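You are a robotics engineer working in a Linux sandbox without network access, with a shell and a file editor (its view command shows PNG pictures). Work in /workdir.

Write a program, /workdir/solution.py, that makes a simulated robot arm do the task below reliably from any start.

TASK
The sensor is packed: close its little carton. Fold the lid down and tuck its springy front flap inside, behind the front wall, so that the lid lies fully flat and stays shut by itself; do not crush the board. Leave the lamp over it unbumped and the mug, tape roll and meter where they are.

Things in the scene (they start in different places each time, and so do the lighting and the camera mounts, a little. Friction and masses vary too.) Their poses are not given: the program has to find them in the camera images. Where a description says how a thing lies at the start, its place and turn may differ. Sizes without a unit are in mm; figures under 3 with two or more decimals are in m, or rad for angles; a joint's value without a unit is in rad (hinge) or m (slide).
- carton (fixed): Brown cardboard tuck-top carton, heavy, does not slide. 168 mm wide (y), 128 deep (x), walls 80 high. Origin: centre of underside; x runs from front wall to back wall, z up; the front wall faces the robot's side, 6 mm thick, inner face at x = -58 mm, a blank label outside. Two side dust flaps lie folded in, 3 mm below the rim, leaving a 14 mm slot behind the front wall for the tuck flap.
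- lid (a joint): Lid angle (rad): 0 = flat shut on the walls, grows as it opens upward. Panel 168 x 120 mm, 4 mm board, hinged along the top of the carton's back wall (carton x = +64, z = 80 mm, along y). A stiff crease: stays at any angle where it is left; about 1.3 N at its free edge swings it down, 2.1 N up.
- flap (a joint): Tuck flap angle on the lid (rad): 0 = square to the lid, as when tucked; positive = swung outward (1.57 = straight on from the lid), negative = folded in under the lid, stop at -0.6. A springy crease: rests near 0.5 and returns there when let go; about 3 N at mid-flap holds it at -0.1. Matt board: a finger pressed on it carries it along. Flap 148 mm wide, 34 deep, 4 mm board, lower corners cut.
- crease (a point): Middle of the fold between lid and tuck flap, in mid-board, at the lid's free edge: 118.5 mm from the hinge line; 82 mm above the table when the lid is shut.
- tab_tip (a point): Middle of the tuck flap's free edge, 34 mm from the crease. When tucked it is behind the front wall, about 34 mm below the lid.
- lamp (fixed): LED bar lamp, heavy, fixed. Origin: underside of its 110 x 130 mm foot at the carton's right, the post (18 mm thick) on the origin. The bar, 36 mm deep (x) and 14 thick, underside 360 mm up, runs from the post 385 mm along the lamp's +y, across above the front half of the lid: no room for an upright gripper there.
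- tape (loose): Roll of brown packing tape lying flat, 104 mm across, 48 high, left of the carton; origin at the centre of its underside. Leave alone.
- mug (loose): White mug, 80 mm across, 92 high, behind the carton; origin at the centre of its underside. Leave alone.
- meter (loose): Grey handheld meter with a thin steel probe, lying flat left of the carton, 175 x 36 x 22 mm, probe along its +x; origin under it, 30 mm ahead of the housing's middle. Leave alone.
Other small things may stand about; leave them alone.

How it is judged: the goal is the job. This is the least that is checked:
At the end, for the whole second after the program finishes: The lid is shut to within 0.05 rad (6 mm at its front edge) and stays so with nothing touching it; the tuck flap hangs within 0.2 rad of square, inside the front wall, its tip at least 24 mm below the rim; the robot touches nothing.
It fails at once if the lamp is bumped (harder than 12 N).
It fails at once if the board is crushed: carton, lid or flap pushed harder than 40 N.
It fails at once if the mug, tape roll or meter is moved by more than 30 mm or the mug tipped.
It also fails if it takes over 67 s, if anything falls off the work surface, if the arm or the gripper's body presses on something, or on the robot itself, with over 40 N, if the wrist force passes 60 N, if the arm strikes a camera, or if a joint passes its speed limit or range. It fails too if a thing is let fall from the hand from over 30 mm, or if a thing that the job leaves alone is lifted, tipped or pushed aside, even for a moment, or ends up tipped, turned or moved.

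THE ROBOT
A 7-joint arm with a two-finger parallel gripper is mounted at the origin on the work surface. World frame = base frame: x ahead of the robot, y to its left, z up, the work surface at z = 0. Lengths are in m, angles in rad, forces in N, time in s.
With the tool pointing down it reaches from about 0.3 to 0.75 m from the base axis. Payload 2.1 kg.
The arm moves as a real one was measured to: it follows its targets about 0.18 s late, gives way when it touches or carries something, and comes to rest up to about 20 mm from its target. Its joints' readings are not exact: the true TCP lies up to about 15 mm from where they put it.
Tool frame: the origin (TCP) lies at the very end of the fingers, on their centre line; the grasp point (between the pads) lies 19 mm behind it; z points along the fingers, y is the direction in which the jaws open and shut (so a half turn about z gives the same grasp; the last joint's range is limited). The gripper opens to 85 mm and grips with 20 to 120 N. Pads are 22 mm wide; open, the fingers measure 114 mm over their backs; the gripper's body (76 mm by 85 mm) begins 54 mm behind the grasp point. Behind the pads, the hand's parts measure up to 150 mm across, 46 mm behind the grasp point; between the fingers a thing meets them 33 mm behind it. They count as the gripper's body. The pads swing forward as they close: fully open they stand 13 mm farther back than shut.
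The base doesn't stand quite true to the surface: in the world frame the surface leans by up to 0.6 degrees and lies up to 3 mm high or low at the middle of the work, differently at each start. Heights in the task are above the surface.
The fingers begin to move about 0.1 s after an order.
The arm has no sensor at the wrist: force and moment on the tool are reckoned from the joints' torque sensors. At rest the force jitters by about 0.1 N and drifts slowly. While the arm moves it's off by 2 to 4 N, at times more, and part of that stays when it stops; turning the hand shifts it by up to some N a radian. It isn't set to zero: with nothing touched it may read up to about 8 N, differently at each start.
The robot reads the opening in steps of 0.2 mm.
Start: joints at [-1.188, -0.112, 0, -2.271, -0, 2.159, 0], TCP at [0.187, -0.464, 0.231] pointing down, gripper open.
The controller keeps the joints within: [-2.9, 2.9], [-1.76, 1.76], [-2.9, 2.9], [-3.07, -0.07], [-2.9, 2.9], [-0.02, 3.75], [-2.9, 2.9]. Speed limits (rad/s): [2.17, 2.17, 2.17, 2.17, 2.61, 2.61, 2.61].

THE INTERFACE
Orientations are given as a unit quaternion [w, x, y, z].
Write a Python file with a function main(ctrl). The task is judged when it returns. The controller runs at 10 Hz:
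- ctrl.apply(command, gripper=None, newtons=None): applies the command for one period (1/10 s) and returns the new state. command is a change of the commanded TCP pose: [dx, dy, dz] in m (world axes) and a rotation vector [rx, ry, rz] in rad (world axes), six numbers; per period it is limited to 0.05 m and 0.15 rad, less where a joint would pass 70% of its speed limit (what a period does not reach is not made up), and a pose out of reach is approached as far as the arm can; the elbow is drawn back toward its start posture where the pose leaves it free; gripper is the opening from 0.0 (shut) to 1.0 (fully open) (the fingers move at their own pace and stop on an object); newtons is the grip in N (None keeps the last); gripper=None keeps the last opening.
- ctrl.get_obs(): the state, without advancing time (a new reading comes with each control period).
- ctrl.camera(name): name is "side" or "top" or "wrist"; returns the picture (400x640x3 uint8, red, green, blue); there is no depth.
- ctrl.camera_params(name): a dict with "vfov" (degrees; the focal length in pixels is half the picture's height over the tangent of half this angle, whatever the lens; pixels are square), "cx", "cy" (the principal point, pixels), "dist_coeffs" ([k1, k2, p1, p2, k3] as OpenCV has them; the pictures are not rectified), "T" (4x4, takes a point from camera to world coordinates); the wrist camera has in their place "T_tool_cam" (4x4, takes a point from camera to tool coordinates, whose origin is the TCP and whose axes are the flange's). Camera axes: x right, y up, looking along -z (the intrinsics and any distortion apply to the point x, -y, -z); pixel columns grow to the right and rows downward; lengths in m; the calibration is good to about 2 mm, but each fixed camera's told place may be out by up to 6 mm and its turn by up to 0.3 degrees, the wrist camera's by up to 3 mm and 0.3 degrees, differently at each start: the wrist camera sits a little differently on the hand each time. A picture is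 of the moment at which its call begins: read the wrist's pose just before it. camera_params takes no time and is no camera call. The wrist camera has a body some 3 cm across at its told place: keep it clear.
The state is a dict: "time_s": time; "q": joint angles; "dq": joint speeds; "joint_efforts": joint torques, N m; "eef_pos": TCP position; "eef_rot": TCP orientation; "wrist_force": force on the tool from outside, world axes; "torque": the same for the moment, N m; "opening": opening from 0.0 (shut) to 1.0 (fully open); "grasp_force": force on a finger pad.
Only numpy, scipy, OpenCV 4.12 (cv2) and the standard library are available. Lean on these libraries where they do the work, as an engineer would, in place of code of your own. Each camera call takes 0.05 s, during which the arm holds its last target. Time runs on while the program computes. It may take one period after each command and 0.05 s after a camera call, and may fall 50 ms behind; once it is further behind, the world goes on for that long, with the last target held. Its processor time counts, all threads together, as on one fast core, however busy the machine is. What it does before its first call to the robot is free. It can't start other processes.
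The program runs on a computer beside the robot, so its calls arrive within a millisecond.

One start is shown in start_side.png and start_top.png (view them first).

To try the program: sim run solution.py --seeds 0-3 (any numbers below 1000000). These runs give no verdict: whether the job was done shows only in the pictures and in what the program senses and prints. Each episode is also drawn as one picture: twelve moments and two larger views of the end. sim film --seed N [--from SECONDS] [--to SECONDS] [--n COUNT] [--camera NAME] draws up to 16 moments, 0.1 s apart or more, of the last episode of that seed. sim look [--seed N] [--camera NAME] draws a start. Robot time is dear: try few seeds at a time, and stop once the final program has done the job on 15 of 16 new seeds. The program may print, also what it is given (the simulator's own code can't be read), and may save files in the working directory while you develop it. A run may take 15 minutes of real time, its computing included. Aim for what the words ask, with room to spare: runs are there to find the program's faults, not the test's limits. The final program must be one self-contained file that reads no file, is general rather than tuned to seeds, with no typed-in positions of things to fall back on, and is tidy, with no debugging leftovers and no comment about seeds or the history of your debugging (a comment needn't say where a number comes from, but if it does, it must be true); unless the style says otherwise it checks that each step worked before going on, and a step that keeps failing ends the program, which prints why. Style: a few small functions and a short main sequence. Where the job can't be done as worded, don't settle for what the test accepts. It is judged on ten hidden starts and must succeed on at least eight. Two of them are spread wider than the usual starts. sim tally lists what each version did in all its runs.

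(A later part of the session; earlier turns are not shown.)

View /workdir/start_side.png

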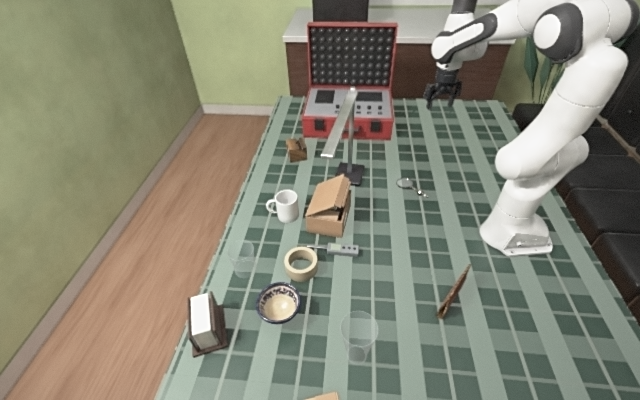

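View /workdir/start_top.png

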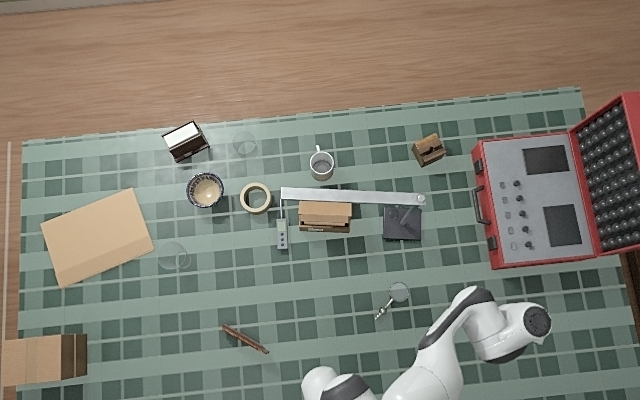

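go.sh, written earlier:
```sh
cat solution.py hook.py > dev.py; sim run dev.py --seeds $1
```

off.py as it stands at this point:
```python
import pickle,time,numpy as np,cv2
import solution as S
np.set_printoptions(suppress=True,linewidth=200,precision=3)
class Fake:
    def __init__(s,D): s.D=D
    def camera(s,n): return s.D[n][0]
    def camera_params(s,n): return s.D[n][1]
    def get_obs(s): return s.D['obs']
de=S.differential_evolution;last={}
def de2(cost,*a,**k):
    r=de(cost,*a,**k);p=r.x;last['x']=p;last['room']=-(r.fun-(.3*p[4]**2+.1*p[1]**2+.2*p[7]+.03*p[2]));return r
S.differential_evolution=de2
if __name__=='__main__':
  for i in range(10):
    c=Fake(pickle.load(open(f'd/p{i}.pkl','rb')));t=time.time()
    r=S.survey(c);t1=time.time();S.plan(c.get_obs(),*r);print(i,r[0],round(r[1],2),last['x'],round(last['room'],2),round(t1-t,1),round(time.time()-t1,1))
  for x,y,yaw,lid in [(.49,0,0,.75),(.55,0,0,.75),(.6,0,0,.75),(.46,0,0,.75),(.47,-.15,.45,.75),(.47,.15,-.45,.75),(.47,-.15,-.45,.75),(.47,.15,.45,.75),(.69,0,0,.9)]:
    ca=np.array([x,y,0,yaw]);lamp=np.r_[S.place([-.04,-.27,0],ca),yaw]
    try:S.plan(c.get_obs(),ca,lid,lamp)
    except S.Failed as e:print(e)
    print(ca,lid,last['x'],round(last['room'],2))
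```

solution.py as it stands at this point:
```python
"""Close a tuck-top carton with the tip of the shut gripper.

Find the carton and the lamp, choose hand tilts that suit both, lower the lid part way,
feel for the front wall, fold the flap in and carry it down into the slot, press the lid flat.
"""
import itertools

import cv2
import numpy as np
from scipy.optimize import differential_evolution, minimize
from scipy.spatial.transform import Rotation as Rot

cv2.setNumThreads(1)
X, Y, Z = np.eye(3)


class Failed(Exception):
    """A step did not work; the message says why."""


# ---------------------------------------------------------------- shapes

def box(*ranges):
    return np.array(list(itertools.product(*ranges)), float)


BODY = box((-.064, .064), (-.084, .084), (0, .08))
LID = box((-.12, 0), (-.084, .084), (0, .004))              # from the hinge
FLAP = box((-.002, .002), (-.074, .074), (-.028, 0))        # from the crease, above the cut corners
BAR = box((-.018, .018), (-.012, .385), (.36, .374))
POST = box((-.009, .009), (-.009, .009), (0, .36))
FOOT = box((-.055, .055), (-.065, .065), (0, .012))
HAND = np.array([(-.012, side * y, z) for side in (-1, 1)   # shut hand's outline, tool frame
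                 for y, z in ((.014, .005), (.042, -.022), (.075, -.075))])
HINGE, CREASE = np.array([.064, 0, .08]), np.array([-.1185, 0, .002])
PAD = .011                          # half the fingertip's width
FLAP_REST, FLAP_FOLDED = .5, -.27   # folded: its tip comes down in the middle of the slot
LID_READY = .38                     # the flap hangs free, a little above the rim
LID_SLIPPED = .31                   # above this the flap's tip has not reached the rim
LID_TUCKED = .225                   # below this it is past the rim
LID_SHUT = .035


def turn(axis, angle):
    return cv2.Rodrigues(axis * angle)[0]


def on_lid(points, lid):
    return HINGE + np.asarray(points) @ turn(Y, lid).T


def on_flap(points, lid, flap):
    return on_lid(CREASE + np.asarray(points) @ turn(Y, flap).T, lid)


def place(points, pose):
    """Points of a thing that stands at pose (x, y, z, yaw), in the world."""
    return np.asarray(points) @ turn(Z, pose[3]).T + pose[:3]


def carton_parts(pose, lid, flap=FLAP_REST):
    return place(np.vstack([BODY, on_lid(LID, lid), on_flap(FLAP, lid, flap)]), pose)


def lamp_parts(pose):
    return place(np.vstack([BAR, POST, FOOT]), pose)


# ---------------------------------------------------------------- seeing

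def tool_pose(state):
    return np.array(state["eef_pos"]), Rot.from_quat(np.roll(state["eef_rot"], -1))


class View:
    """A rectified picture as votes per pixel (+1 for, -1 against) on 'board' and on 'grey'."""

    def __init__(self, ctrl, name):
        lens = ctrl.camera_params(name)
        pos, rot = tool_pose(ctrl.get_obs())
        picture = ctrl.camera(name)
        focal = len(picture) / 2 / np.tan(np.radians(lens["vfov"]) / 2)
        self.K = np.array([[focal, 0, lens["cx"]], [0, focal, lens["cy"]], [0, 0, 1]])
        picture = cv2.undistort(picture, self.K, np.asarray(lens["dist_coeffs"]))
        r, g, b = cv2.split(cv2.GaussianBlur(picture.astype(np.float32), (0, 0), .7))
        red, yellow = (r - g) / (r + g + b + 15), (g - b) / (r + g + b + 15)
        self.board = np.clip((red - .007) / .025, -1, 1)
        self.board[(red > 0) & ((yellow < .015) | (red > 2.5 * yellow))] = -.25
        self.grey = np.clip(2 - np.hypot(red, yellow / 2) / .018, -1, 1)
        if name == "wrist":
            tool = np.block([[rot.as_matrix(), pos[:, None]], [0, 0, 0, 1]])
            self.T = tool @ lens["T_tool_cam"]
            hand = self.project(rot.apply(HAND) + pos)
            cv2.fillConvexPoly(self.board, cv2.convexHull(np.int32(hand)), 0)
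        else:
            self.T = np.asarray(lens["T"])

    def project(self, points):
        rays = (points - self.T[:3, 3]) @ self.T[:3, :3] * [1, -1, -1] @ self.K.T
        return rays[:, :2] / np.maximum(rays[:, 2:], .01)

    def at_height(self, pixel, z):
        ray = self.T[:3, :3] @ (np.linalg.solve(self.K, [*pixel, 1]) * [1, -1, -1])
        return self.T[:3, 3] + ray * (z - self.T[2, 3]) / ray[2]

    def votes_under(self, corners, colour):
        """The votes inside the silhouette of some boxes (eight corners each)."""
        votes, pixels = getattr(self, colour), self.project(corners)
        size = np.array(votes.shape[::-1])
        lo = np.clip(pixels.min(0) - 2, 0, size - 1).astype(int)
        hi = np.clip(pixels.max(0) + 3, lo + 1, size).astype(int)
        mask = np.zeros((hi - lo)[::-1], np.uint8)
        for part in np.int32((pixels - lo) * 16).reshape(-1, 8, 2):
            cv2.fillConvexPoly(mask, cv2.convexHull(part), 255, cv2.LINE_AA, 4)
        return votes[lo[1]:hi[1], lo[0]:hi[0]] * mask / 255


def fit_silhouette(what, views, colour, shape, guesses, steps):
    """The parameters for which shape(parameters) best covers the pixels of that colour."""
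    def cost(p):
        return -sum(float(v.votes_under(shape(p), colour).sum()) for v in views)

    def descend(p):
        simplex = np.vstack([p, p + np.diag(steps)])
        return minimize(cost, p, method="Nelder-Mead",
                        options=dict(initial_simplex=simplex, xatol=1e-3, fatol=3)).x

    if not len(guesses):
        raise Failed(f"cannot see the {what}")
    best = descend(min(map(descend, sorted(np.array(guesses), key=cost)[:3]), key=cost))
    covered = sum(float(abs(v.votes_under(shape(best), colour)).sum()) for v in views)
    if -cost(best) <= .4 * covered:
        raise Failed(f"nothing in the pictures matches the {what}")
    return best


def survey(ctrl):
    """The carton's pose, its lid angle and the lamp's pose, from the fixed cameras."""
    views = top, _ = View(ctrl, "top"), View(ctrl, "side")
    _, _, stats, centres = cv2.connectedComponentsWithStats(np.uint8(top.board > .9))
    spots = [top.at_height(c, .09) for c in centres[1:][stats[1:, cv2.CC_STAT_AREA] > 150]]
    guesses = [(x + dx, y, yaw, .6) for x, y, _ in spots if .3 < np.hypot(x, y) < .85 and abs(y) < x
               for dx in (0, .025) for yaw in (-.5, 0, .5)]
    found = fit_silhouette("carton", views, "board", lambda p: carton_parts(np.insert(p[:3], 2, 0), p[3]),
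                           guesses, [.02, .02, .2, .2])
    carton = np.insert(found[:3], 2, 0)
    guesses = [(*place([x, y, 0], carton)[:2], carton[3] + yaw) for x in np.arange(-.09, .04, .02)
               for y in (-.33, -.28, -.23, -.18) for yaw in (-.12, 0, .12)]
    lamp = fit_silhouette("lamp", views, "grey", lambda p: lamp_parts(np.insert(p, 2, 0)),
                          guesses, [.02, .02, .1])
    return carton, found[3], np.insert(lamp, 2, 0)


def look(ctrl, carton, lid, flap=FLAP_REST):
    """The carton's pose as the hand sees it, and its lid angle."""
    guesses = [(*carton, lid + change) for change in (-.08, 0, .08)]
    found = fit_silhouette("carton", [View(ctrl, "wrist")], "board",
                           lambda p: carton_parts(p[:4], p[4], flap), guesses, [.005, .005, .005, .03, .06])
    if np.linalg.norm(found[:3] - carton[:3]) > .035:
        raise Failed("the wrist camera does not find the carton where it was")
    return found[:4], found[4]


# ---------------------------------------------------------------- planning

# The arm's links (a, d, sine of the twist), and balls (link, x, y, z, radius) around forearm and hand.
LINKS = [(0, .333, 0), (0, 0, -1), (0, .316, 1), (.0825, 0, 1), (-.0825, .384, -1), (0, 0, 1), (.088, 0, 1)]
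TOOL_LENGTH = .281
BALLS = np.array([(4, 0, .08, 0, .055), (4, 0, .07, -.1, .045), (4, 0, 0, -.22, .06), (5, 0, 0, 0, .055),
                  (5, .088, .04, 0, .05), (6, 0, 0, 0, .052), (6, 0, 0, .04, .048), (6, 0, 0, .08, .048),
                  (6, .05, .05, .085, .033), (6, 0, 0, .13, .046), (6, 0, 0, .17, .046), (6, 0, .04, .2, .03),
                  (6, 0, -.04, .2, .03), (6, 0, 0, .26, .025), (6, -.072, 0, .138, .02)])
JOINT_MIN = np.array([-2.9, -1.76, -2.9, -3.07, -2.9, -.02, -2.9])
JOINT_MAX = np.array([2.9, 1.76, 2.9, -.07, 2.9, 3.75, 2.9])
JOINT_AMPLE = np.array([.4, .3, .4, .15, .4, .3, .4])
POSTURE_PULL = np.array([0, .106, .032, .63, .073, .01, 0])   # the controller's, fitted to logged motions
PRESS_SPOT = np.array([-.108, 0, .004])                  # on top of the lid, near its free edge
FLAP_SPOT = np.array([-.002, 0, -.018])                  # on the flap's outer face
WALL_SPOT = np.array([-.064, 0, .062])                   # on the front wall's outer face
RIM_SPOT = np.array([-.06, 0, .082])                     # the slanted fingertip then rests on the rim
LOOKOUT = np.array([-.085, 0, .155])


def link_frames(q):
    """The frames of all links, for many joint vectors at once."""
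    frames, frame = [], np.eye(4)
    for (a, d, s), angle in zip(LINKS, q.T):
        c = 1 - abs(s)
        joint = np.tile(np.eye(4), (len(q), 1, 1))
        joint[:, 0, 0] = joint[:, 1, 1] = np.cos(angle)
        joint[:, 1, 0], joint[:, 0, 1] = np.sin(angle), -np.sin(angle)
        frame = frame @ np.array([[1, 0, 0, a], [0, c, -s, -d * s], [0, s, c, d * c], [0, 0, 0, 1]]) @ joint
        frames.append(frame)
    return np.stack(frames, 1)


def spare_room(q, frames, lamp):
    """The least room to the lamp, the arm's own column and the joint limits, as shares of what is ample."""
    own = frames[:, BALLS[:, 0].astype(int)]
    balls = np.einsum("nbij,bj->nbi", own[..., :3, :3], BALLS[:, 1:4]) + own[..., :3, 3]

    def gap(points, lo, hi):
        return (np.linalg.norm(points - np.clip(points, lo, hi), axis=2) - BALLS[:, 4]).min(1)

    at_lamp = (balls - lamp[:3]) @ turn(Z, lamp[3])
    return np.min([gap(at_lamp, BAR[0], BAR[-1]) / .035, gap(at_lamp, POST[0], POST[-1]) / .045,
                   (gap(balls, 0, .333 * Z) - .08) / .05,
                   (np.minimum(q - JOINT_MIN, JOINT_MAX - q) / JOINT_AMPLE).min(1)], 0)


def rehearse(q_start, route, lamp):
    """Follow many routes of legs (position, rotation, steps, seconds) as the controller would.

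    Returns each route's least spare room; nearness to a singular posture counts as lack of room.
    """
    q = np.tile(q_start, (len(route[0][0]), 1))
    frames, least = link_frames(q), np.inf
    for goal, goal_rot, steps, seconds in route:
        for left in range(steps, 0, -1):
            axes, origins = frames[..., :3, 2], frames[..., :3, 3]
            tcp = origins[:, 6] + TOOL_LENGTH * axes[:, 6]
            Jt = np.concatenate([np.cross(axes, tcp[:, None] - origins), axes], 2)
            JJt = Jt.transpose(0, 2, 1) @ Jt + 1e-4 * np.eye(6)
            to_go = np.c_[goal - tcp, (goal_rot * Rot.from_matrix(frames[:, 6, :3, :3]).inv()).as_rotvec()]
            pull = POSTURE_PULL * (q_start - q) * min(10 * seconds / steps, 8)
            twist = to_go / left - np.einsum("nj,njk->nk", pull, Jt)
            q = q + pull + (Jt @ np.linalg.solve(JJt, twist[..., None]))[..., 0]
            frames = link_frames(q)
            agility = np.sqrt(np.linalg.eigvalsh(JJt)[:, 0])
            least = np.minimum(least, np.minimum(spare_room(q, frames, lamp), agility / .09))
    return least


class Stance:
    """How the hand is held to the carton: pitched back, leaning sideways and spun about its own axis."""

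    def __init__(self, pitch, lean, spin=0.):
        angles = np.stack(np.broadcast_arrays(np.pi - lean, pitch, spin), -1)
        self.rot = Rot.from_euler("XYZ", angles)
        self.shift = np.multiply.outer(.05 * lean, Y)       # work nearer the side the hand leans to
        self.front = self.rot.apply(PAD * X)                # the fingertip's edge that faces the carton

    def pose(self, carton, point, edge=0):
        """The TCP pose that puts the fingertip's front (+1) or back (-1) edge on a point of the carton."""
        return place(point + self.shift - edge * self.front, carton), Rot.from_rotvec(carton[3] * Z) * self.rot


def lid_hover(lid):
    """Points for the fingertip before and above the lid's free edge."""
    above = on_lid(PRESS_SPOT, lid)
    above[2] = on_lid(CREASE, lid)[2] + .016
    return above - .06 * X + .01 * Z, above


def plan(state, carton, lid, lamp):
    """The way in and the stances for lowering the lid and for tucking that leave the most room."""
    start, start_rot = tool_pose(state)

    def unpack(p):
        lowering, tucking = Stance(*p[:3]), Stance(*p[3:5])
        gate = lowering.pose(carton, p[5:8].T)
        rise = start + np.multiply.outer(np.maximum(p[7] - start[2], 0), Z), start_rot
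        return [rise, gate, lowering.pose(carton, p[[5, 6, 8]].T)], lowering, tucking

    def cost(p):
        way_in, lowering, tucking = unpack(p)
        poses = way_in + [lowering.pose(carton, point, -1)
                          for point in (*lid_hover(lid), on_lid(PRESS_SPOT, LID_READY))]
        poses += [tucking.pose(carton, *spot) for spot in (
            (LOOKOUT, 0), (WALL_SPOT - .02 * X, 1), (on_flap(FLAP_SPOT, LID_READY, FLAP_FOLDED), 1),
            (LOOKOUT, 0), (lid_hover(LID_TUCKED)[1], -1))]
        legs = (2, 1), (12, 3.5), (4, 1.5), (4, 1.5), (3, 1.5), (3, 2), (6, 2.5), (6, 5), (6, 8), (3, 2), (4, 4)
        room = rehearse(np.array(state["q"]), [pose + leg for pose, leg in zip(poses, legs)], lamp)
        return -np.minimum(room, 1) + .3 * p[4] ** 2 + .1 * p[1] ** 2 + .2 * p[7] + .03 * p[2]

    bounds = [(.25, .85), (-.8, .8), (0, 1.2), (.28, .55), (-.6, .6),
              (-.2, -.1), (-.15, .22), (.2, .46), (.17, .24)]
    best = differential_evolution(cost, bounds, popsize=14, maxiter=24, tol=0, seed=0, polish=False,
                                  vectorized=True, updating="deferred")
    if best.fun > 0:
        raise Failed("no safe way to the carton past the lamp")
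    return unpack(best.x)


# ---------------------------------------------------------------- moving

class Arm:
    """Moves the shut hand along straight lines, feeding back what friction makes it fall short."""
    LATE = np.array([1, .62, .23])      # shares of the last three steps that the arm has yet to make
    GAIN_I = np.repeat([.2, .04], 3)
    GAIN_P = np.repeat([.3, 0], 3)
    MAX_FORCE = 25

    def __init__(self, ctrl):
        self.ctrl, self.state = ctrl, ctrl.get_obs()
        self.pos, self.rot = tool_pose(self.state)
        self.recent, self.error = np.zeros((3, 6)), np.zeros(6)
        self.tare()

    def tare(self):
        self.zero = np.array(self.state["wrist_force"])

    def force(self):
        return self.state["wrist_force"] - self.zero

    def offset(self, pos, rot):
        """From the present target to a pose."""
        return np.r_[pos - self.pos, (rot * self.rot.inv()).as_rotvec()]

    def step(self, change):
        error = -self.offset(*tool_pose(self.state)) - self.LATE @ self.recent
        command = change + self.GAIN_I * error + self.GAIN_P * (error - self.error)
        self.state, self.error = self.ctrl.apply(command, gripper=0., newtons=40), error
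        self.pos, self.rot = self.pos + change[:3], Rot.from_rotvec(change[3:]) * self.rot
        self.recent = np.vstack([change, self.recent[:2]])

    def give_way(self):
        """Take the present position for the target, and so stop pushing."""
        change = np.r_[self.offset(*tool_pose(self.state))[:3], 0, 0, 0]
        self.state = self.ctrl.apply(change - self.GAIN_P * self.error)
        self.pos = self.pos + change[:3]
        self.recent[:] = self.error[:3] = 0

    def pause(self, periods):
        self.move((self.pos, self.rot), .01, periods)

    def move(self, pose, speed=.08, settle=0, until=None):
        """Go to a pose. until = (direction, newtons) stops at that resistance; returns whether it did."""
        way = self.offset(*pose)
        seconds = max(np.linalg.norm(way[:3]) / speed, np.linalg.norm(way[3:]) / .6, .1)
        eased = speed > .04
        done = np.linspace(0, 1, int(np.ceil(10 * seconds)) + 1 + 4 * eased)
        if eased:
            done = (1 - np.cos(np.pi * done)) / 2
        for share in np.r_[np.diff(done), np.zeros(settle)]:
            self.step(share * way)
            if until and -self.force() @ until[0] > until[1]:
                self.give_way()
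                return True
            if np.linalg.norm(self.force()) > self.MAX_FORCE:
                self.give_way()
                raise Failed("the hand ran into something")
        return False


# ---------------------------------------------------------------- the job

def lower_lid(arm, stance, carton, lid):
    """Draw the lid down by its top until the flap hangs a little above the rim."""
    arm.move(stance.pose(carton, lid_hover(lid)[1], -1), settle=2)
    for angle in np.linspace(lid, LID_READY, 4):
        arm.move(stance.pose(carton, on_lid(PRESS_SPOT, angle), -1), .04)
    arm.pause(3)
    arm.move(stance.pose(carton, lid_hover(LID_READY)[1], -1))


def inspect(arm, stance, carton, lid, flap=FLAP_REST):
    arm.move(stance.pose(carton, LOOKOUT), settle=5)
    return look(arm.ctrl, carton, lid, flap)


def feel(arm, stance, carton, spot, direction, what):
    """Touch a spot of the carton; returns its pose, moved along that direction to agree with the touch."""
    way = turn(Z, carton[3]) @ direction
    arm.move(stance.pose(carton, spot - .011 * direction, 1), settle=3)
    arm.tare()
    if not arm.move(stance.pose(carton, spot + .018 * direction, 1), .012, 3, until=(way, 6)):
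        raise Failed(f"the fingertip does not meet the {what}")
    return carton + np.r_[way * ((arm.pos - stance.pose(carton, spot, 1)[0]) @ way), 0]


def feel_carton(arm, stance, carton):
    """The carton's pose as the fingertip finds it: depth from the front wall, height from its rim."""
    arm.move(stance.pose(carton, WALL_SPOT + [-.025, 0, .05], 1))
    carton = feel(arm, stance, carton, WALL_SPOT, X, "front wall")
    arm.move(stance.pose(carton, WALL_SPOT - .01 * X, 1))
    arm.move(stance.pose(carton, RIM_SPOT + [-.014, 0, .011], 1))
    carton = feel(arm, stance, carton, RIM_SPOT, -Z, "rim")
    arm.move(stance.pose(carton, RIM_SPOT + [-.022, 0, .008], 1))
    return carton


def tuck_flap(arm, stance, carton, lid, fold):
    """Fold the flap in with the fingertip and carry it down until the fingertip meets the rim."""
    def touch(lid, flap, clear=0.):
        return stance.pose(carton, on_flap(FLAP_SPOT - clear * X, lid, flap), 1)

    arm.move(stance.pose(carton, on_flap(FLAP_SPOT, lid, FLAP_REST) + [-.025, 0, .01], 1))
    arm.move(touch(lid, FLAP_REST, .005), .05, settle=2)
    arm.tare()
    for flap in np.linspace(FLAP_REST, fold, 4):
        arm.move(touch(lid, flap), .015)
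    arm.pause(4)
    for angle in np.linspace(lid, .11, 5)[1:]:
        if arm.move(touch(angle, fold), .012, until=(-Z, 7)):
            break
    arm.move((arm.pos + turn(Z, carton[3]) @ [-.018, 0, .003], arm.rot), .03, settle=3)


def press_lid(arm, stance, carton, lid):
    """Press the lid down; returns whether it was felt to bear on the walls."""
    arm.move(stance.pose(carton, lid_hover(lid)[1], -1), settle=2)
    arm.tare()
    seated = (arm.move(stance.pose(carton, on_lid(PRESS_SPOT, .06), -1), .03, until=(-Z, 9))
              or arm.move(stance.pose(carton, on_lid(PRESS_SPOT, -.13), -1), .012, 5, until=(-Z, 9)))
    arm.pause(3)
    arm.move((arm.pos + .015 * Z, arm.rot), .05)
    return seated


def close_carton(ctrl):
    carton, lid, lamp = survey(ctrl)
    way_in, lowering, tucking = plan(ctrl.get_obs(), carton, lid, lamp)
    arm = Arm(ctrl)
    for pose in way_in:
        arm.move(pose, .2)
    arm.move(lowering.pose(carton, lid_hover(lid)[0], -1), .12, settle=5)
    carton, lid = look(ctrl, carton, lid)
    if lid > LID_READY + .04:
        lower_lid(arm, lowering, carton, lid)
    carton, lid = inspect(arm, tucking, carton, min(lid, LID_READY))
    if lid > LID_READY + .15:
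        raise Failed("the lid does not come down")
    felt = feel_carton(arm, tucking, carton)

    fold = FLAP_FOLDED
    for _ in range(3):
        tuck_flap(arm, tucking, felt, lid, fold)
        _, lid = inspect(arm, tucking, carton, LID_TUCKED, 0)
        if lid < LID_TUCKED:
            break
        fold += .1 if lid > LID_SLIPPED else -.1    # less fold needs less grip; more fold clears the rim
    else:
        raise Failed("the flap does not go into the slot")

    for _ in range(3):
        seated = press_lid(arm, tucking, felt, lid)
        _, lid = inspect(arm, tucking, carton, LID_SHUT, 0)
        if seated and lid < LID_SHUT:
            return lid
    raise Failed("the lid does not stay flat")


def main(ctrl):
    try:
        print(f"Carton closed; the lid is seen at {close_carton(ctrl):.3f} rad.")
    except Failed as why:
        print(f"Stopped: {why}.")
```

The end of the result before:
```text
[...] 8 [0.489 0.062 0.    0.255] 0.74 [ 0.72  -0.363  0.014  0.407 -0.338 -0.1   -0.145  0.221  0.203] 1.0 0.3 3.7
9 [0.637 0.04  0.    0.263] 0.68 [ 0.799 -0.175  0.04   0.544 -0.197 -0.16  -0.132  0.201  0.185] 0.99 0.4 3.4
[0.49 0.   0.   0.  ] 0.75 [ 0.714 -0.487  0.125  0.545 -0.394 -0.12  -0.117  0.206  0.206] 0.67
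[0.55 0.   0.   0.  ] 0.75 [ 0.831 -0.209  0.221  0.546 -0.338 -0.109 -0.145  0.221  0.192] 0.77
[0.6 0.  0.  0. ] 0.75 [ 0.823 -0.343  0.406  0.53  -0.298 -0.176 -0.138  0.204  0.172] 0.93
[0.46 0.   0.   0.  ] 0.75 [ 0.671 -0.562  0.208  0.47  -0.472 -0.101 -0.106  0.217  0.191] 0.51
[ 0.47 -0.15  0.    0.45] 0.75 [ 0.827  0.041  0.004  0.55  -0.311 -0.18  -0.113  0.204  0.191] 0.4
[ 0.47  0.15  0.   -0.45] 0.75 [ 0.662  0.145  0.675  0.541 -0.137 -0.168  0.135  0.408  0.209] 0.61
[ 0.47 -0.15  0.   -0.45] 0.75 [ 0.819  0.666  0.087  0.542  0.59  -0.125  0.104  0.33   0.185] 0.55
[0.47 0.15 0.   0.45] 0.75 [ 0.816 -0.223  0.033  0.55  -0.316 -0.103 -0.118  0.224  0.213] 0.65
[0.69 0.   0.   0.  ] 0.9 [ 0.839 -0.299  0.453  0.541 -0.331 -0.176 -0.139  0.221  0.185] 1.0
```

```bash
cd /workdir; python3 - <<'E'
s=open('solution.py').read()
def rep(a,b):
    global s
    assert a in s,a
    s=s.replace(a,b)
rep('''"""The least room to the lamp, the arm's own column and the joint limits, as shares of what is ample."""''','''"""The room to the lamp, to the arm's own column and to the joint limits, as shares of what is ample."""''')
a=s.index("    return np.min([gap(at_lamp");b=s.index("class Stance")
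t=s[a:b]
t=t[t.index("\n\n\n"):]
s=s[:a]+'''    return [np.minimum(gap(at_lamp, BAR[0], BAR[-1]) / .035, gap(at_lamp, POST[0], POST[-1]) / .045),
            (gap(balls, 0, .333 * Z) - .08) / .05,
            (np.minimum(q - JOINT_MIN, JOINT_MAX - q) / JOINT_AMPLE).min(1)]'''+t+s[b:]
rep("Returns each route's least spare room; nearness to a singular posture counts as lack of room.","Returns the least room [leg, kind, route]; the fourth kind is room to a singular posture.")
rep("frames, least = link_frames(q), np.inf","frames, least = link_frames(q), np.ones((len(route), 4, len(q)))")
rep("for goal, goal_rot, steps, seconds in route:","for leg, (goal, goal_rot, steps, seconds) in enumerate(route):")
rep("least = np.minimum(least, np.minimum(spare_room(q, frames, lamp), agility / .09))","least[leg] = np.minimum(least[leg], spare_room(q, frames, lamp) + [agility / .09])")
rep("    def cost(p):\n        way_in","    def room(p):\n        way_in")
rep('''        room = rehearse(np.array(state["q"]), [pose + leg for pose, leg in zip(poses, legs)], lamp)
        return -np.minimum(room, 1) + .3 * p[4] ** 2 + .1 * p[1] ** 2 + .2 * p[7] + .03 * p[2]
''','''        return rehearse(np.array(state["q"]), [pose + leg for pose, leg in zip(poses, legs)], lamp)

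    def cost(p):
        shortfall = np.einsum("lkr,k->r", (1 - room(p)) ** 2, [3, 1, 1, .5])
        return shortfall + .5 * p[4] ** 2 + .1 * p[1] ** 2 + .3 * p[7] + .03 * p[2]
''')
rep('''popsize=14, maxiter=24, tol=0, seed=0, polish=False,
                                  vectorized=True, updating="deferred")
    if best.fun > 0:''','''popsize=16, maxiter=26, mutation=(.4, .8), tol=0, seed=0,
                                  polish=False, vectorized=True, updating="deferred")
    if room(best.x[:, None]).min() < .15:''')
open('solution.py','w').write(s)
s=open('off.py').read()
s=s.replace("if __name__","""rh=S.rehearse
def rh2(*a):
    r=rh(*a);last['r']=r;return r
S.rehearse=rh2
def rep():
    r=last['r'][...,0];return r.min(0).round(2),r.argmin(0)
if __name__""").replace("round(last['room'],2)","*rep()")
open('off.py','w').write(s)
E
OMP_NUM_THREADS=1 python3 off.py
```

```text
0 [ 0.512 -0.026  0.    -0.414] 0.59 [ 0.481  0.703  0.817  0.549  0.095 -0.123 -0.078  0.302  0.196] [0.78 1.   1.   0.82] [10  0  0  7] 0.4 4.6
1 [0.536 0.092 0.    0.384] 0.69 [ 0.824 -0.176  0.023  0.542 -0.201 -0.183 -0.138  0.2    0.213] [1.   1.   1.   0.94] [0 0 0 7] 0.3 4.1
2 [ 0.582  0.037  0.    -0.345] 0.5 [ 0.434  0.132  0.664  0.539  0.068 -0.104  0.007  0.21   0.216] [0.98 1.   1.   0.89] [4 0 0 4] 0.4 4.5
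3 [ 0.65  -0.061  0.     0.048] 0.59 [ 0.832 -0.131  0.017  0.544 -0.198 -0.129 -0.123  0.202  0.197] [0.99 1.   1.   1.  ] [10  0  0  0] 0.4 4.2
4 [ 0.625 -0.015  0.    -0.349] 0.63 [ 0.576 -0.539  0.12   0.364 -0.417 -0.121 -0.143  0.2    0.171] [0.99 1.   1.   0.95] [10  0  0  7] 0.3 3.9
5 [ 0.56   0.147  0.    -0.18 ] 0.51 [ 0.678  0.206  0.017  0.55   0.359 -0.112  0.172  0.32   0.19 ] [0.93 1.   0.99 0.94] [10  0  1  7] 0.4 3.8
6 [ 0.501 -0.131  0.    -0.123] 0.67 [ 0.654 -0.273  0.008  0.432 -0.265 -0.139 -0.144  0.201  0.21 ] [1.  1.  1.  0.9] [10  0  0  7] 0.3 3.5
7 [ 0.52   0.101  0.    -0.222] 0.72 [ 0.844  0.257  1.141  0.55  -0.065 -0.106  0.088  0.443  0.208] [0.54 1.   0.89 0.35] [10  0  5  6] 0.3 3.9
8 [0.489 0.062 0.    0.255] 0.74 [ 0.701 -0.336  0.01   0.437 -0.308 -0.128 -0.118  0.2    0.207] [0.99 1.   0.98 0.91] [4 0 3 7] 0.3 3.6
9 [0.637 0.04  0.    0.263] 0.68 [ 0.769 -0.128  0.004  0.549 -0.172 -0.117 -0.101  0.201  0.194] [0.97 1.   1.   1.  ] [10  0  0  0] 0.3 3.9
[0.49 0.   0.   0.  ] 0.75 [ 0.73  -0.614  0.07   0.55  -0.459 -0.104 -0.098  0.201  0.208] [0.65 1.   0.92 0.96] [10  0  9 10]
[0.55 0.   0.   0.  ] 0.75 [ 0.84  -0.407  0.02   0.55  -0.389 -0.104 -0.092  0.214  0.235] [0.76 1.   1.   1.  ] [10  0  0  3]
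[0.6 0.  0.  0. ] 0.75 [ 0.832 -0.268  0.112  0.521 -0.308 -0.121 -0.149  0.201  0.205] [0.93 1.   1.   0.96] [10  0  0  6]
[0.46 0.   0.   0.  ] 0.75 [ 0.731 -0.8    0.468  0.549 -0.593 -0.113 -0.125  0.203  0.206] [0.51 1.   0.59 1.  ] [10  0  9  0]
[ 0.47 -0.15  0.    0.45] 0.75 [ 0.748 -0.633  0.041  0.55  -0.599 -0.112 -0.146  0.202  0.207] [0.43 1.   1.   1.  ] [10  0  0  0]
[ 0.47  0.15  0.   -0.45] 0.75 [ 0.847  0.232  0.593  0.55  -0.121 -0.137  0.192  0.43   0.217] [0.62 1.   0.85 0.62] [10  0  7  7]
no safe way to the carton past the lamp
[ 0.47 -0.15  0.   -0.45] 0.75 [ 0.799  0.659  0.388  0.55  -0.314 -0.117  0.133  0.35   0.196] [0.92 1.   0.72 0.13] [10  0 10 10]
[0.47 0.15 0.   0.45] 0.75 [ 0.817 -0.458  0.002  0.55  -0.389 -0.101 -0.09   0.203  0.227] [0.66 1.   1.   1.  ] [10  0  0  0]
[0.69 0.   0.   0.  ] 0.9 [ 0.848 -0.357  0.227  0.549 -0.294 -0.123 -0.127  0.206  0.229] [0.98 1.   1.   0.97] [10  0  0  8]
```

```bash
cd /workdir; python3 - <<'E'
s=open('solution.py').read()
def rep(a,b):
    global s
    assert a in s,a
    s=s.replace(a,b)
rep("the stances for lowering the lid and for tucking that","the stances for lowering, tucking and pressing that")
rep("lowering, tucking = Stance(*p[:3]), Stance(*p[3:5])","lowering, tucking, pressing = Stance(*p[:3]), Stance(*p[3:5]), Stance(p[3] + p[9], p[4])")
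rep(")], lowering, tucking\n",")], lowering, tucking, pressing\n")
rep("way_in, lowering, tucking =","way_in, lowering, tucking, pressing =")
rep('''            (LOOKOUT, 0), (lid_hover(LID_TUCKED)[1], -1))]
''','''            (LOOKOUT, 0))]
        poses += [pressing.pose(carton, lid_hover(LID_TUCKED)[1], -1)]
''')
rep("(.17, .24)]","(.17, .24), (0, .3)]")
rep("press_lid(arm, tucking,","press_lid(arm, pressing,")
rep("room(best.x[:, None]).min() < .15","room(best.x[:, None])[:, :3].min() < .15")
open('solution.py','w').write(s)
E
cat > t12.py <<'E'
from off import *
import cProfile
c=Fake(pickle.load(open('d/p0.pkl','rb')))
cases=[(.52,.101,-.222,.72,-.03),(.512,-.026,-.41,.59,-.022),(.47,-.15,-.45,.75,-.04),(.55,.1,-.3,.7,-.04),(.5,.05,-.15,.7,-.035)]
for kw in [{},dict(popsize=40,maxiter=60),dict(popsize=12,maxiter=35,strategy='randtobest1bin',recombination=.9)]:
  def de3(cost,*a,**k):
    k.update(kw);r=de(cost,*a,**k);last['x']=r.x;last['f']=r.fun;return r
  S.differential_evolution=de3;print(kw)
  for x,y,yaw,lid,lx in cases:
    ca=np.array([x,y,0,yaw]);lamp=np.r_[S.place([lx,-.27,0],ca),yaw];t=time.time()
    try:S.plan(c.get_obs(),ca,lid,lamp)
    except S.Failed as e:print(e)
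    print(last['x'].round(2),round(last['f'],2),*rep(),round(time.time()-t,1))
cProfile.run('S.plan(c.get_obs(),ca,lid,lamp)',sort='tottime')
E
OMP_NUM_THREADS=1 python3 t12.py | head -45 | cut -c1-170
```

```text
{}
[ 0.63  0.43  0.67  0.48  0.13 -0.16  0.02  0.35  0.24  0.17] 0.16 [0.99 1.   1.   0.94] [4 0 0 7] 5.9
[ 0.55  0.31  0.61  0.43  0.18 -0.14  0.16  0.29  0.22  0.25] 0.13 [1.   1.   0.99 0.94] [0 0 1 7] 5.8
[ 0.69  0.53  0.72  0.49  0.34 -0.2   0.21  0.34  0.24  0.19] 0.22 [1.  1.  1.  0.9] [0 0 0 7] 5.5
[ 0.85  0.53  0.07  0.55  0.39 -0.1   0.08  0.34  0.2   0.27] 0.22 [0.99 1.   1.   0.84] [4 0 0 7] 5.1
[ 0.82  0.63  0.07  0.47  0.27 -0.12  0.07  0.38  0.23  0.19] 0.2 [0.99 1.   0.98 0.89] [4 0 1 7] 4.5
{'popsize': 40, 'maxiter': 60}
[ 0.84  0.13  0.    0.44  0.23 -0.1   0.1   0.36  0.17  0.28] 0.2 [0.99 1.   0.99 0.71] [9 0 3 6] 22.9
[ 0.73  0.4   0.    0.4   0.18 -0.12  0.08  0.31  0.24  0.25] 0.13 [1.   1.   0.99 0.94] [9 0 1 7] 24.7
[ 0.68  0.53  0.73  0.49  0.34 -0.19  0.18  0.34  0.24  0.19] 0.22 [0.99 1.   0.99 0.92] [4 0 1 7] 22.2
[ 0.85  0.5   0.06  0.55  0.38 -0.1   0.22  0.32  0.22  0.2 ] 0.21 [0.98 1.   0.98 0.83] [4 0 1 7] 19.2
[ 0.64  0.47  0.7   0.47  0.27 -0.14  0.12  0.35  0.24  0.22] 0.19 [0.99 1.   0.99 0.92] [4 0 1 7] 18.8
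{'popsize': 12, 'maxiter': 35, 'strategy': 'randtobest1bin', 'recombination': 0.9}
[ 0.63  0.39  0.65  0.44  0.14 -0.16  0.04  0.35  0.24  0.2 ] 0.15 [0.97 1.   0.99 0.96] [4 0 1 7] 3.9
[ 0.72  0.37  0.02  0.4   0.19 -0.14  0.11  0.32  0.23  0.2 ] 0.13 [0.99 1.   0.99 0.95] [9 0 1 4] 3.9
[ 0.68  0.53  0.73  0.49  0.35 -0.18  0.19  0.33  0.24  0.21] 0.22 [0.99 1.   1.   0.93] [4 0 1 7] 4.2
[ 0.85  0.53  0.06  0.55  0.38 -0.1   0.21  0.33  0.21  0.12] 0.21 [0.98 1.   1.   0.85] [4 0 0 7] 4.2
[ 0.64  0.48  0.7   0.47  0.28 -0.14  0.13  0.35  0.24  0.2 ] 0.19 [1.   1.   0.99 0.93] [4 0 1 7] 4.9
         976751 function calls (976750 primitive calls) in 5.853 seconds

   Ordered by: internal time

   ncalls  tottime  percall  cumtime  percall filename:lineno(function)
       37    1.116    0.030    5.639    0.152 solution.py:211(rehearse)
     1998    0.770    0.000    1.253    0.001 solution.py:184(link_frames)
     3958    0.636    0.000    0.636    0.000 {built-in method numpy._core._multiarray_umath.c_einsum}
     1961    0.615    0.000    0.648    0.000 _linalg.py:1286(eigvalsh)
    21789    0.339    0.000    0.339    0.000 {method 'reduce' of 'numpy.ufunc' objects}
     1961    0.294    0.000    1.715    0.001 solution.py:197(spare_room)
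     5883    0.219    0.000    0.219    0.000 _methods.py:98(_clip)
     1961    0.173    0.000    0.212    0.000 _linalg.py:382(solve)
    14023    0.125    0.000    0.237    0.000 _shape_base_impl.py:1211(tile)
     1961    0.099    0.000    0.177    0.000 numeric.py:2373(isclose)
     5883    0.097    0.000    0.732    0.000 solution.py:202(gap)
     1961    0.095    0.000    0.238    0.000 numeric.py:1556(cross)
    19906    0.094    0.000    0.130    0.000 _twodim_base_impl.py:176(eye)
      372    0.082    0.000    0.093    0.000 solution.py:243(pose)
     5883    0.077    0.000    0.322    0.000 _linalg.py:2623(norm)
    36450    0.076    0.000    0.076    0.000 {built-in method numpy.array}
     2112    0.069    0.000    0.072    0.000 shape_base.py:380(stack)
     1961    0.066    0.000    0.081    0.000 _linalg.py:2380(det)
     2592    0.051    0.000    0.051    0.000 {Rodrigues}
     1961    0.050    0.000    0.063    0.000 _index_tricks_impl.py:344(__getitem__)
    11767    0.045    0.000    0.065    0.000 numeric.py:1420(normalize_axis_tuple)
    13644    0.040    0.000    0.040    0.000 {method 'repeat' of 'numpy.ndarray' objects}
Traceback (most recent call last):
  File "/workdir/t12.py", line 14, in <module>
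    cProfile.run('S.plan(c.get_obs(),ca,lid,lamp)',sort='tottime')
    ~~~~~~~~~~~~^^^^^^^^^^^^^^^^^^^^^^^^^^^^^^^^^^^^^^^^^^^^^^^^^^
BrokenPipeError: [Errno 32] Broken pipe
```

```bash
cd /workdir; python3 - <<'E'
s=open('solution.py').read()
a=s.index("    best = differential_evolution");b=s.index("    if room(best")
s=s[:a]+'''    best = differential_evolution(cost, bounds, strategy="randtobest1bin", popsize=12, maxiter=35,
                                  mutation=(.4, .8), recombination=.9, tol=0, seed=0, polish=False,
                                  vectorized=True, updating="deferred")
'''+s[b:]
open('solution.py','w').write(s)
E
for s in 0 5 7 8; do sh go.sh $s & sleep 3; done; wait
```

```text
seed 0: ran (42.49 s, 2.79 s of it while the program computed)
  peaks (forces smoothed over 0.04 s; joint_speed as a share of its limit): {'wrist_N': 15.46, 'joint_speed': 0.57}
  printed:
    survey [ 0.513 -0.026  0.    -0.422] 0.59 [ 0.391 -0.261  0.    -0.393]
    plan [ 0.55  0.28  0.62  0.41  0.16 -0.1   0.07  0.27  0.23  0.27] 0.12
    look t=9.1 [ 0.5181 -0.0289  0.0137 -0.3914] 0.582
    lower_lid 9.0-12.9 None
    look t=14.9 [ 0.5204 -0.0293  0.014  -0.395 ] 0.411
       stop t=19.1 front x -65.2 z 63.3 low z 53.6 [-7.2  0.4  6.2]
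       stop t=23.4 front x -60.2 z 78.3 low z 68.5 [-4.4 -0.7  7.7]
    feel_carton 14.8-24.1 [-1.3  0.  -3.7]
       stop t=31.1 front x -52.2 z 85.1 low z 75.4 [-6.8 -2.6  8.5]
    tuck_flap 24.1-32.1 None
    look t=34.2 [ 0.5201 -0.0292  0.0146 -0.3971] 0.176
       stop t=38.1 front x -26.2 z 95.2 low z 80.4 [-9.9 -2.5 11.6]
    press_lid 34.0-39.2 True
    look t=41.2 [ 0.5201 -0.029   0.015  -0.3954] -0.014
    Carton closed; the lid is seen at -0.014 rad.
    lamp 34 mm at 10.8; smin 0.078 at 10.5; joint margins [1.71 0.84 1.86 0.22 1.09 0.95 0.82]
    rec 5
seed 5: ran (43.04 s, 2.94 s of it while the program computed)
  peaks (forces smoothed over 0.04 s; joint_speed as a share of its limit): {'wrist_N': 12.55, 'joint_speed': 0.34}
  printed:
    survey [ 0.56   0.147  0.    -0.177] 0.51 [ 0.477 -0.121  0.    -0.236]
    plan [ 0.47  0.25  0.7   0.49  0.04 -0.17  0.02  0.31  0.24  0.15] 0.12
    look t=10.4 [ 0.5688  0.1463  0.0076 -0.1753] 0.544
    lower_lid 10.2-14.1 None
    look t=16.2 [ 0.5672  0.1467  0.0077 -0.1827] 0.373
       stop t=20.4 front x -63.3 z 63.0 low z 52.5 [-7.9 -3.3  4.6]
       stop t=24.0 front x -58.8 z 83.2 low z 72.8 [-1.8 -2.7  5.7]
    feel_carton 16.1-24.7 [ 0.7 -0.   1.3]
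       stop t=31.6 front x -52.7 z 85.6 low z 74.8 [-7.4 -3.8  8.7]
    tuck_flap 24.7-32.6 None
    look t=34.5 [ 0.5671  0.1471  0.0077 -0.1845] 0.182
       stop t=38.6 front x -25.9 z 94.2 low z 80.6 [-6.9 -4.5 10.7]
    press_lid 34.4-39.7 True
    look t=41.7 [ 0.5673  0.147   0.0077 -0.1839] 0.003
    Carton closed; the lid is seen at 0.003 rad.
    lamp 30 mm at 12.0; smin 0.083 at 9.7; joint margins [1.71 0.58 1.96 0.23 1.21 0.85 0.85]
    rec 6
seed 0 drawn, picture: /workdir/pics/film_18_0.png
1 run
seed 5 drawn, picture: /workdir/pics/film_19_5.png
1 run
seed 8: ran (42.18 s, 3.27 s of it while the program computed)
  peaks (forces smoothed over 0.04 s; joint_speed as a share of its limit): {'wrist_N': 16.36, 'joint_speed': 0.59}
  printed:
    survey [0.489 0.062 0.    0.256] 0.75 [ 0.543 -0.208  0.     0.223]
    plan [ 0.72 -0.33  0.01  0.29 -0.26 -0.11 -0.14  0.2   0.18  0.21] 0.11
    look t=9.3 [0.4996 0.0624 0.0077 0.2627] 0.658
    lower_lid 9.1-13.4 None
    look t=15.2 [0.5001 0.0614 0.0089 0.2583] 0.378
       stop t=19.3 front x -63.4 z 63.1 low z 55.4 [-8.5 -0.6  6. ]
       stop t=23.2 front x -58.2 z 80.3 low z 72.7 [-2.2  3.   7.9]
    feel_carton 15.1-24.0 [ 0.5 -0.  -1.6]
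       stop t=30.9 front x -52.6 z 83.5 low z 75.7 [-10.3   0.5   8.8]
    tuck_flap 24.0-31.9 None
    look t=33.9 [0.5008 0.0618 0.0086 0.2608] 0.172
       stop t=37.7 front x -24.4 z 92.9 low z 80.9 [-6.7  2.3 10. ]
    press_lid 33.8-38.8 True
    look t=40.9 [0.5008 0.0614 0.0087 0.2574] -0.007
    Carton closed; the lid is seen at -0.007 rad.
    lamp 23 mm at 38.8; smin 0.088 at 35.0; joint margins [1.71 1.28 2.66 0.17 1.06 0.92 1.08]
    rec 7
seed 7: ran (45.85 s, 2.95 s of it while the program computed)
  peaks (forces smoothed over 0.04 s; joint_speed as a share of its limit): {'wrist_N': 15.07, 'joint_speed': 0.4}
  printed:
    survey [ 0.52   0.101  0.    -0.221] 0.72 [ 0.431 -0.152  0.    -0.181]
    plan [ 0.85  0.14  0.16  0.5   0.26 -0.1   0.16  0.36  0.2   0.29] 0.22
    look t=11.8 [ 0.5224  0.1036  0.0086 -0.2117] 0.775
    lower_lid 11.7-16.2 None
    look t=18.1 [ 0.5262  0.1022  0.0118 -0.2155] 0.416
       stop t=22.4 front x -62.4 z 61.6 low z 49.9 [-8.5 -1.   4.1]
       stop t=26.4 front x -57.3 z 81.5 low z 69.6 [-6.6 -1.9  9.1]
    feel_carton 17.9-27.2 [ 1.5  0.  -0.5]
       stop t=34.4 front x -52.6 z 85.3 low z 73.5 [-9.3 -5.1  8.5]
    tuck_flap 27.2-35.4 None
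    look t=37.4 [ 0.5279  0.1026  0.0129 -0.225 ] 0.179
       stop t=41.4 front x -27.9 z 96.1 low z 79.2 [-9.1 -4.8 11.2]
    press_lid 37.3-42.5 True
    look t=44.5 [ 0.5279  0.1028  0.013  -0.2227] -0.012
    Carton closed; the lid is seen at -0.012 rad.
    lamp 35 mm at 31.5; smin 0.050 at 19.7; joint margins [1.71 0.53 1.31 0.14 1.16 0.32 0.79]
    rec 8
seed 8 drawn, picture: /workdir/pics/film_21_8.png
1 run
seed 7 drawn, picture: /workdir/pics/film_20_7.png
1 run
```

```bash
cd /workdir; cat > t13.py <<'E'
import sys,pickle,numpy as np
from solution import *
np.set_printoptions(suppress=True,linewidth=200,precision=2)
R=pickle.load(open(f'd/r{sys.argv[1]}.pkl','rb'));q=np.array([l[2]['q'] for l in R['log']]);F=link_frames(q)
c=[m[3] for m in R['marks'] if m[0]=='tuck_flap'][0];lamp=R['survey'][2].copy();lamp[:3]+=(c-R['survey'][0])[:3]
own=F[:,BALLS[:,0].astype(int)];B=(np.einsum("nbij,bj->nbi",own[...,:3,:3],BALLS[:,1:4])+own[...,:3,3]-lamp[:3])@turn(Z,lamp[3])
g=np.linalg.norm(B-np.clip(B,BAR[0],BAR[-1]),axis=2)-BALLS[:,4]
for i in range(0,len(q),3):
  if g[i].min()<.04: print('%.1f'%R['log'][i][2]['time_s'],round(g[i].min()*1e3),g[i].argmin(),B[i,g[i].argmin()]*1e3,q[i],(R['log'][i][2]['eef_pos']-c[:3])@turn(Z,c[3])*1e3)
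E
python3 t13.py 7
```

View /workdir/pics/film_21_8.png

```text
14.7 39 8 [-86.65 160.36 337.72] [-0.14 -0.35  0.1  -2.78  0.7   2.55 -0.84] [-85.59 -11.4  155.96]
15.0 39 8 [-86.28 160.92 337.55] [-0.14 -0.35  0.1  -2.78  0.68  2.55 -0.82] [-87.43 -12.11 154.98]
15.4 39 8 [-86.54 159.76 337.67] [-0.12 -0.35  0.08 -2.78  0.66  2.55 -0.81] [-88.17 -13.43 154.98]
33.1 39 8 [-83.25 161.24 328.49] [ 0.03 -0.31 -0.06 -2.78  0.63  2.62 -0.8 ] [-83.75 -12.72 145.5 ]
33.4 37 8 [-85.4  161.3  339.46] [ 0.02 -0.35 -0.06 -2.78  0.6   2.59 -0.76] [-85.42 -12.35 156.62]
33.7 38 8 [-85.69 161.62 339.73] [ 0.02 -0.35 -0.06 -2.79  0.59  2.58 -0.76] [-86.16 -12.38 156.68]
34.1 38 8 [-85.75 161.42 339.75] [ 0.02 -0.35 -0.06 -2.79  0.58  2.58 -0.75] [-86.5  -12.88 156.52]
34.4 38 8 [-86.56 160.56 339.71] [ 0.05 -0.35 -0.08 -2.79  0.61  2.61 -0.75] [-82.26 -12.7  157.37]
36.2 36 0 [-105.48  284.29  398.05] [ 0.27 -0.08 -0.2  -2.69  1.35  2.83 -1.38] [-33.58 -12.88 104.83]
36.5 31 0 [-101.74  280.67  392.06] [ 0.26 -0.05 -0.18 -2.68  1.4   2.83 -1.44] [-34.31 -12.92  97.41]
36.8 26 0 [-98.43 278.99 386.72] [ 0.24 -0.03 -0.17 -2.67  1.43  2.83 -1.47] [-34.68 -13.04  91.07]
37.1 24 0 [-96.36 277.77 384.45] [ 0.23 -0.02 -0.15 -2.66  1.45  2.83 -1.48] [-34.04 -13.37  88.41]
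37.4 24 0 [-96.18 276.04 384.16] [ 0.22 -0.02 -0.14 -2.66  1.47  2.83 -1.5 ] [-34.01 -13.42  87.98]
37.8 24 0 [-96.23 273.63 384.03] [ 0.2  -0.02 -0.12 -2.66  1.5   2.83 -1.53] [-33.99 -13.41  87.76]
38.1 24 0 [-96.22 273.64 384.05] [ 0.19 -0.02 -0.11 -2.66  1.5   2.83 -1.53] [-33.98 -13.47  87.78]
38.4 24 0 [-96.16 274.38 384.04] [ 0.18 -0.02 -0.1  -2.66  1.49  2.83 -1.53] [-33.99 -13.51  87.79]
38.7 23 0 [-95.55 278.88 384.92] [ 0.17 -0.02 -0.09 -2.66  1.43  2.83 -1.48] [-32.83 -14.13  89.08]
39.0 24 0 [-95.27 281.54 391.09] [ 0.16 -0.03 -0.09 -2.66  1.36  2.83 -1.42] [-27.79 -17.97  96.93]
39.3 35 0 [-104.62  292.52  398.61] [ 0.15 -0.08 -0.08 -2.68  1.22  2.83 -1.28] [-30.78 -18.79 107.43]
39.9 36 8 [-78.45 161.15 326.69] [ 0.03 -0.28 -0.04 -2.77  0.73  2.66 -0.86] [-69.9  -12.96 144.45]
40.2 36 8 [-83.77 160.59 338.12] [-0.01 -0.34 -0.03 -2.78  0.63  2.58 -0.78] [-82.91 -12.38 155.75]
40.5 37 8 [-84.57 161.19 339.34] [-0.01 -0.35 -0.03 -2.78  0.61  2.57 -0.76] [-85.57 -12.08 156.67]
```

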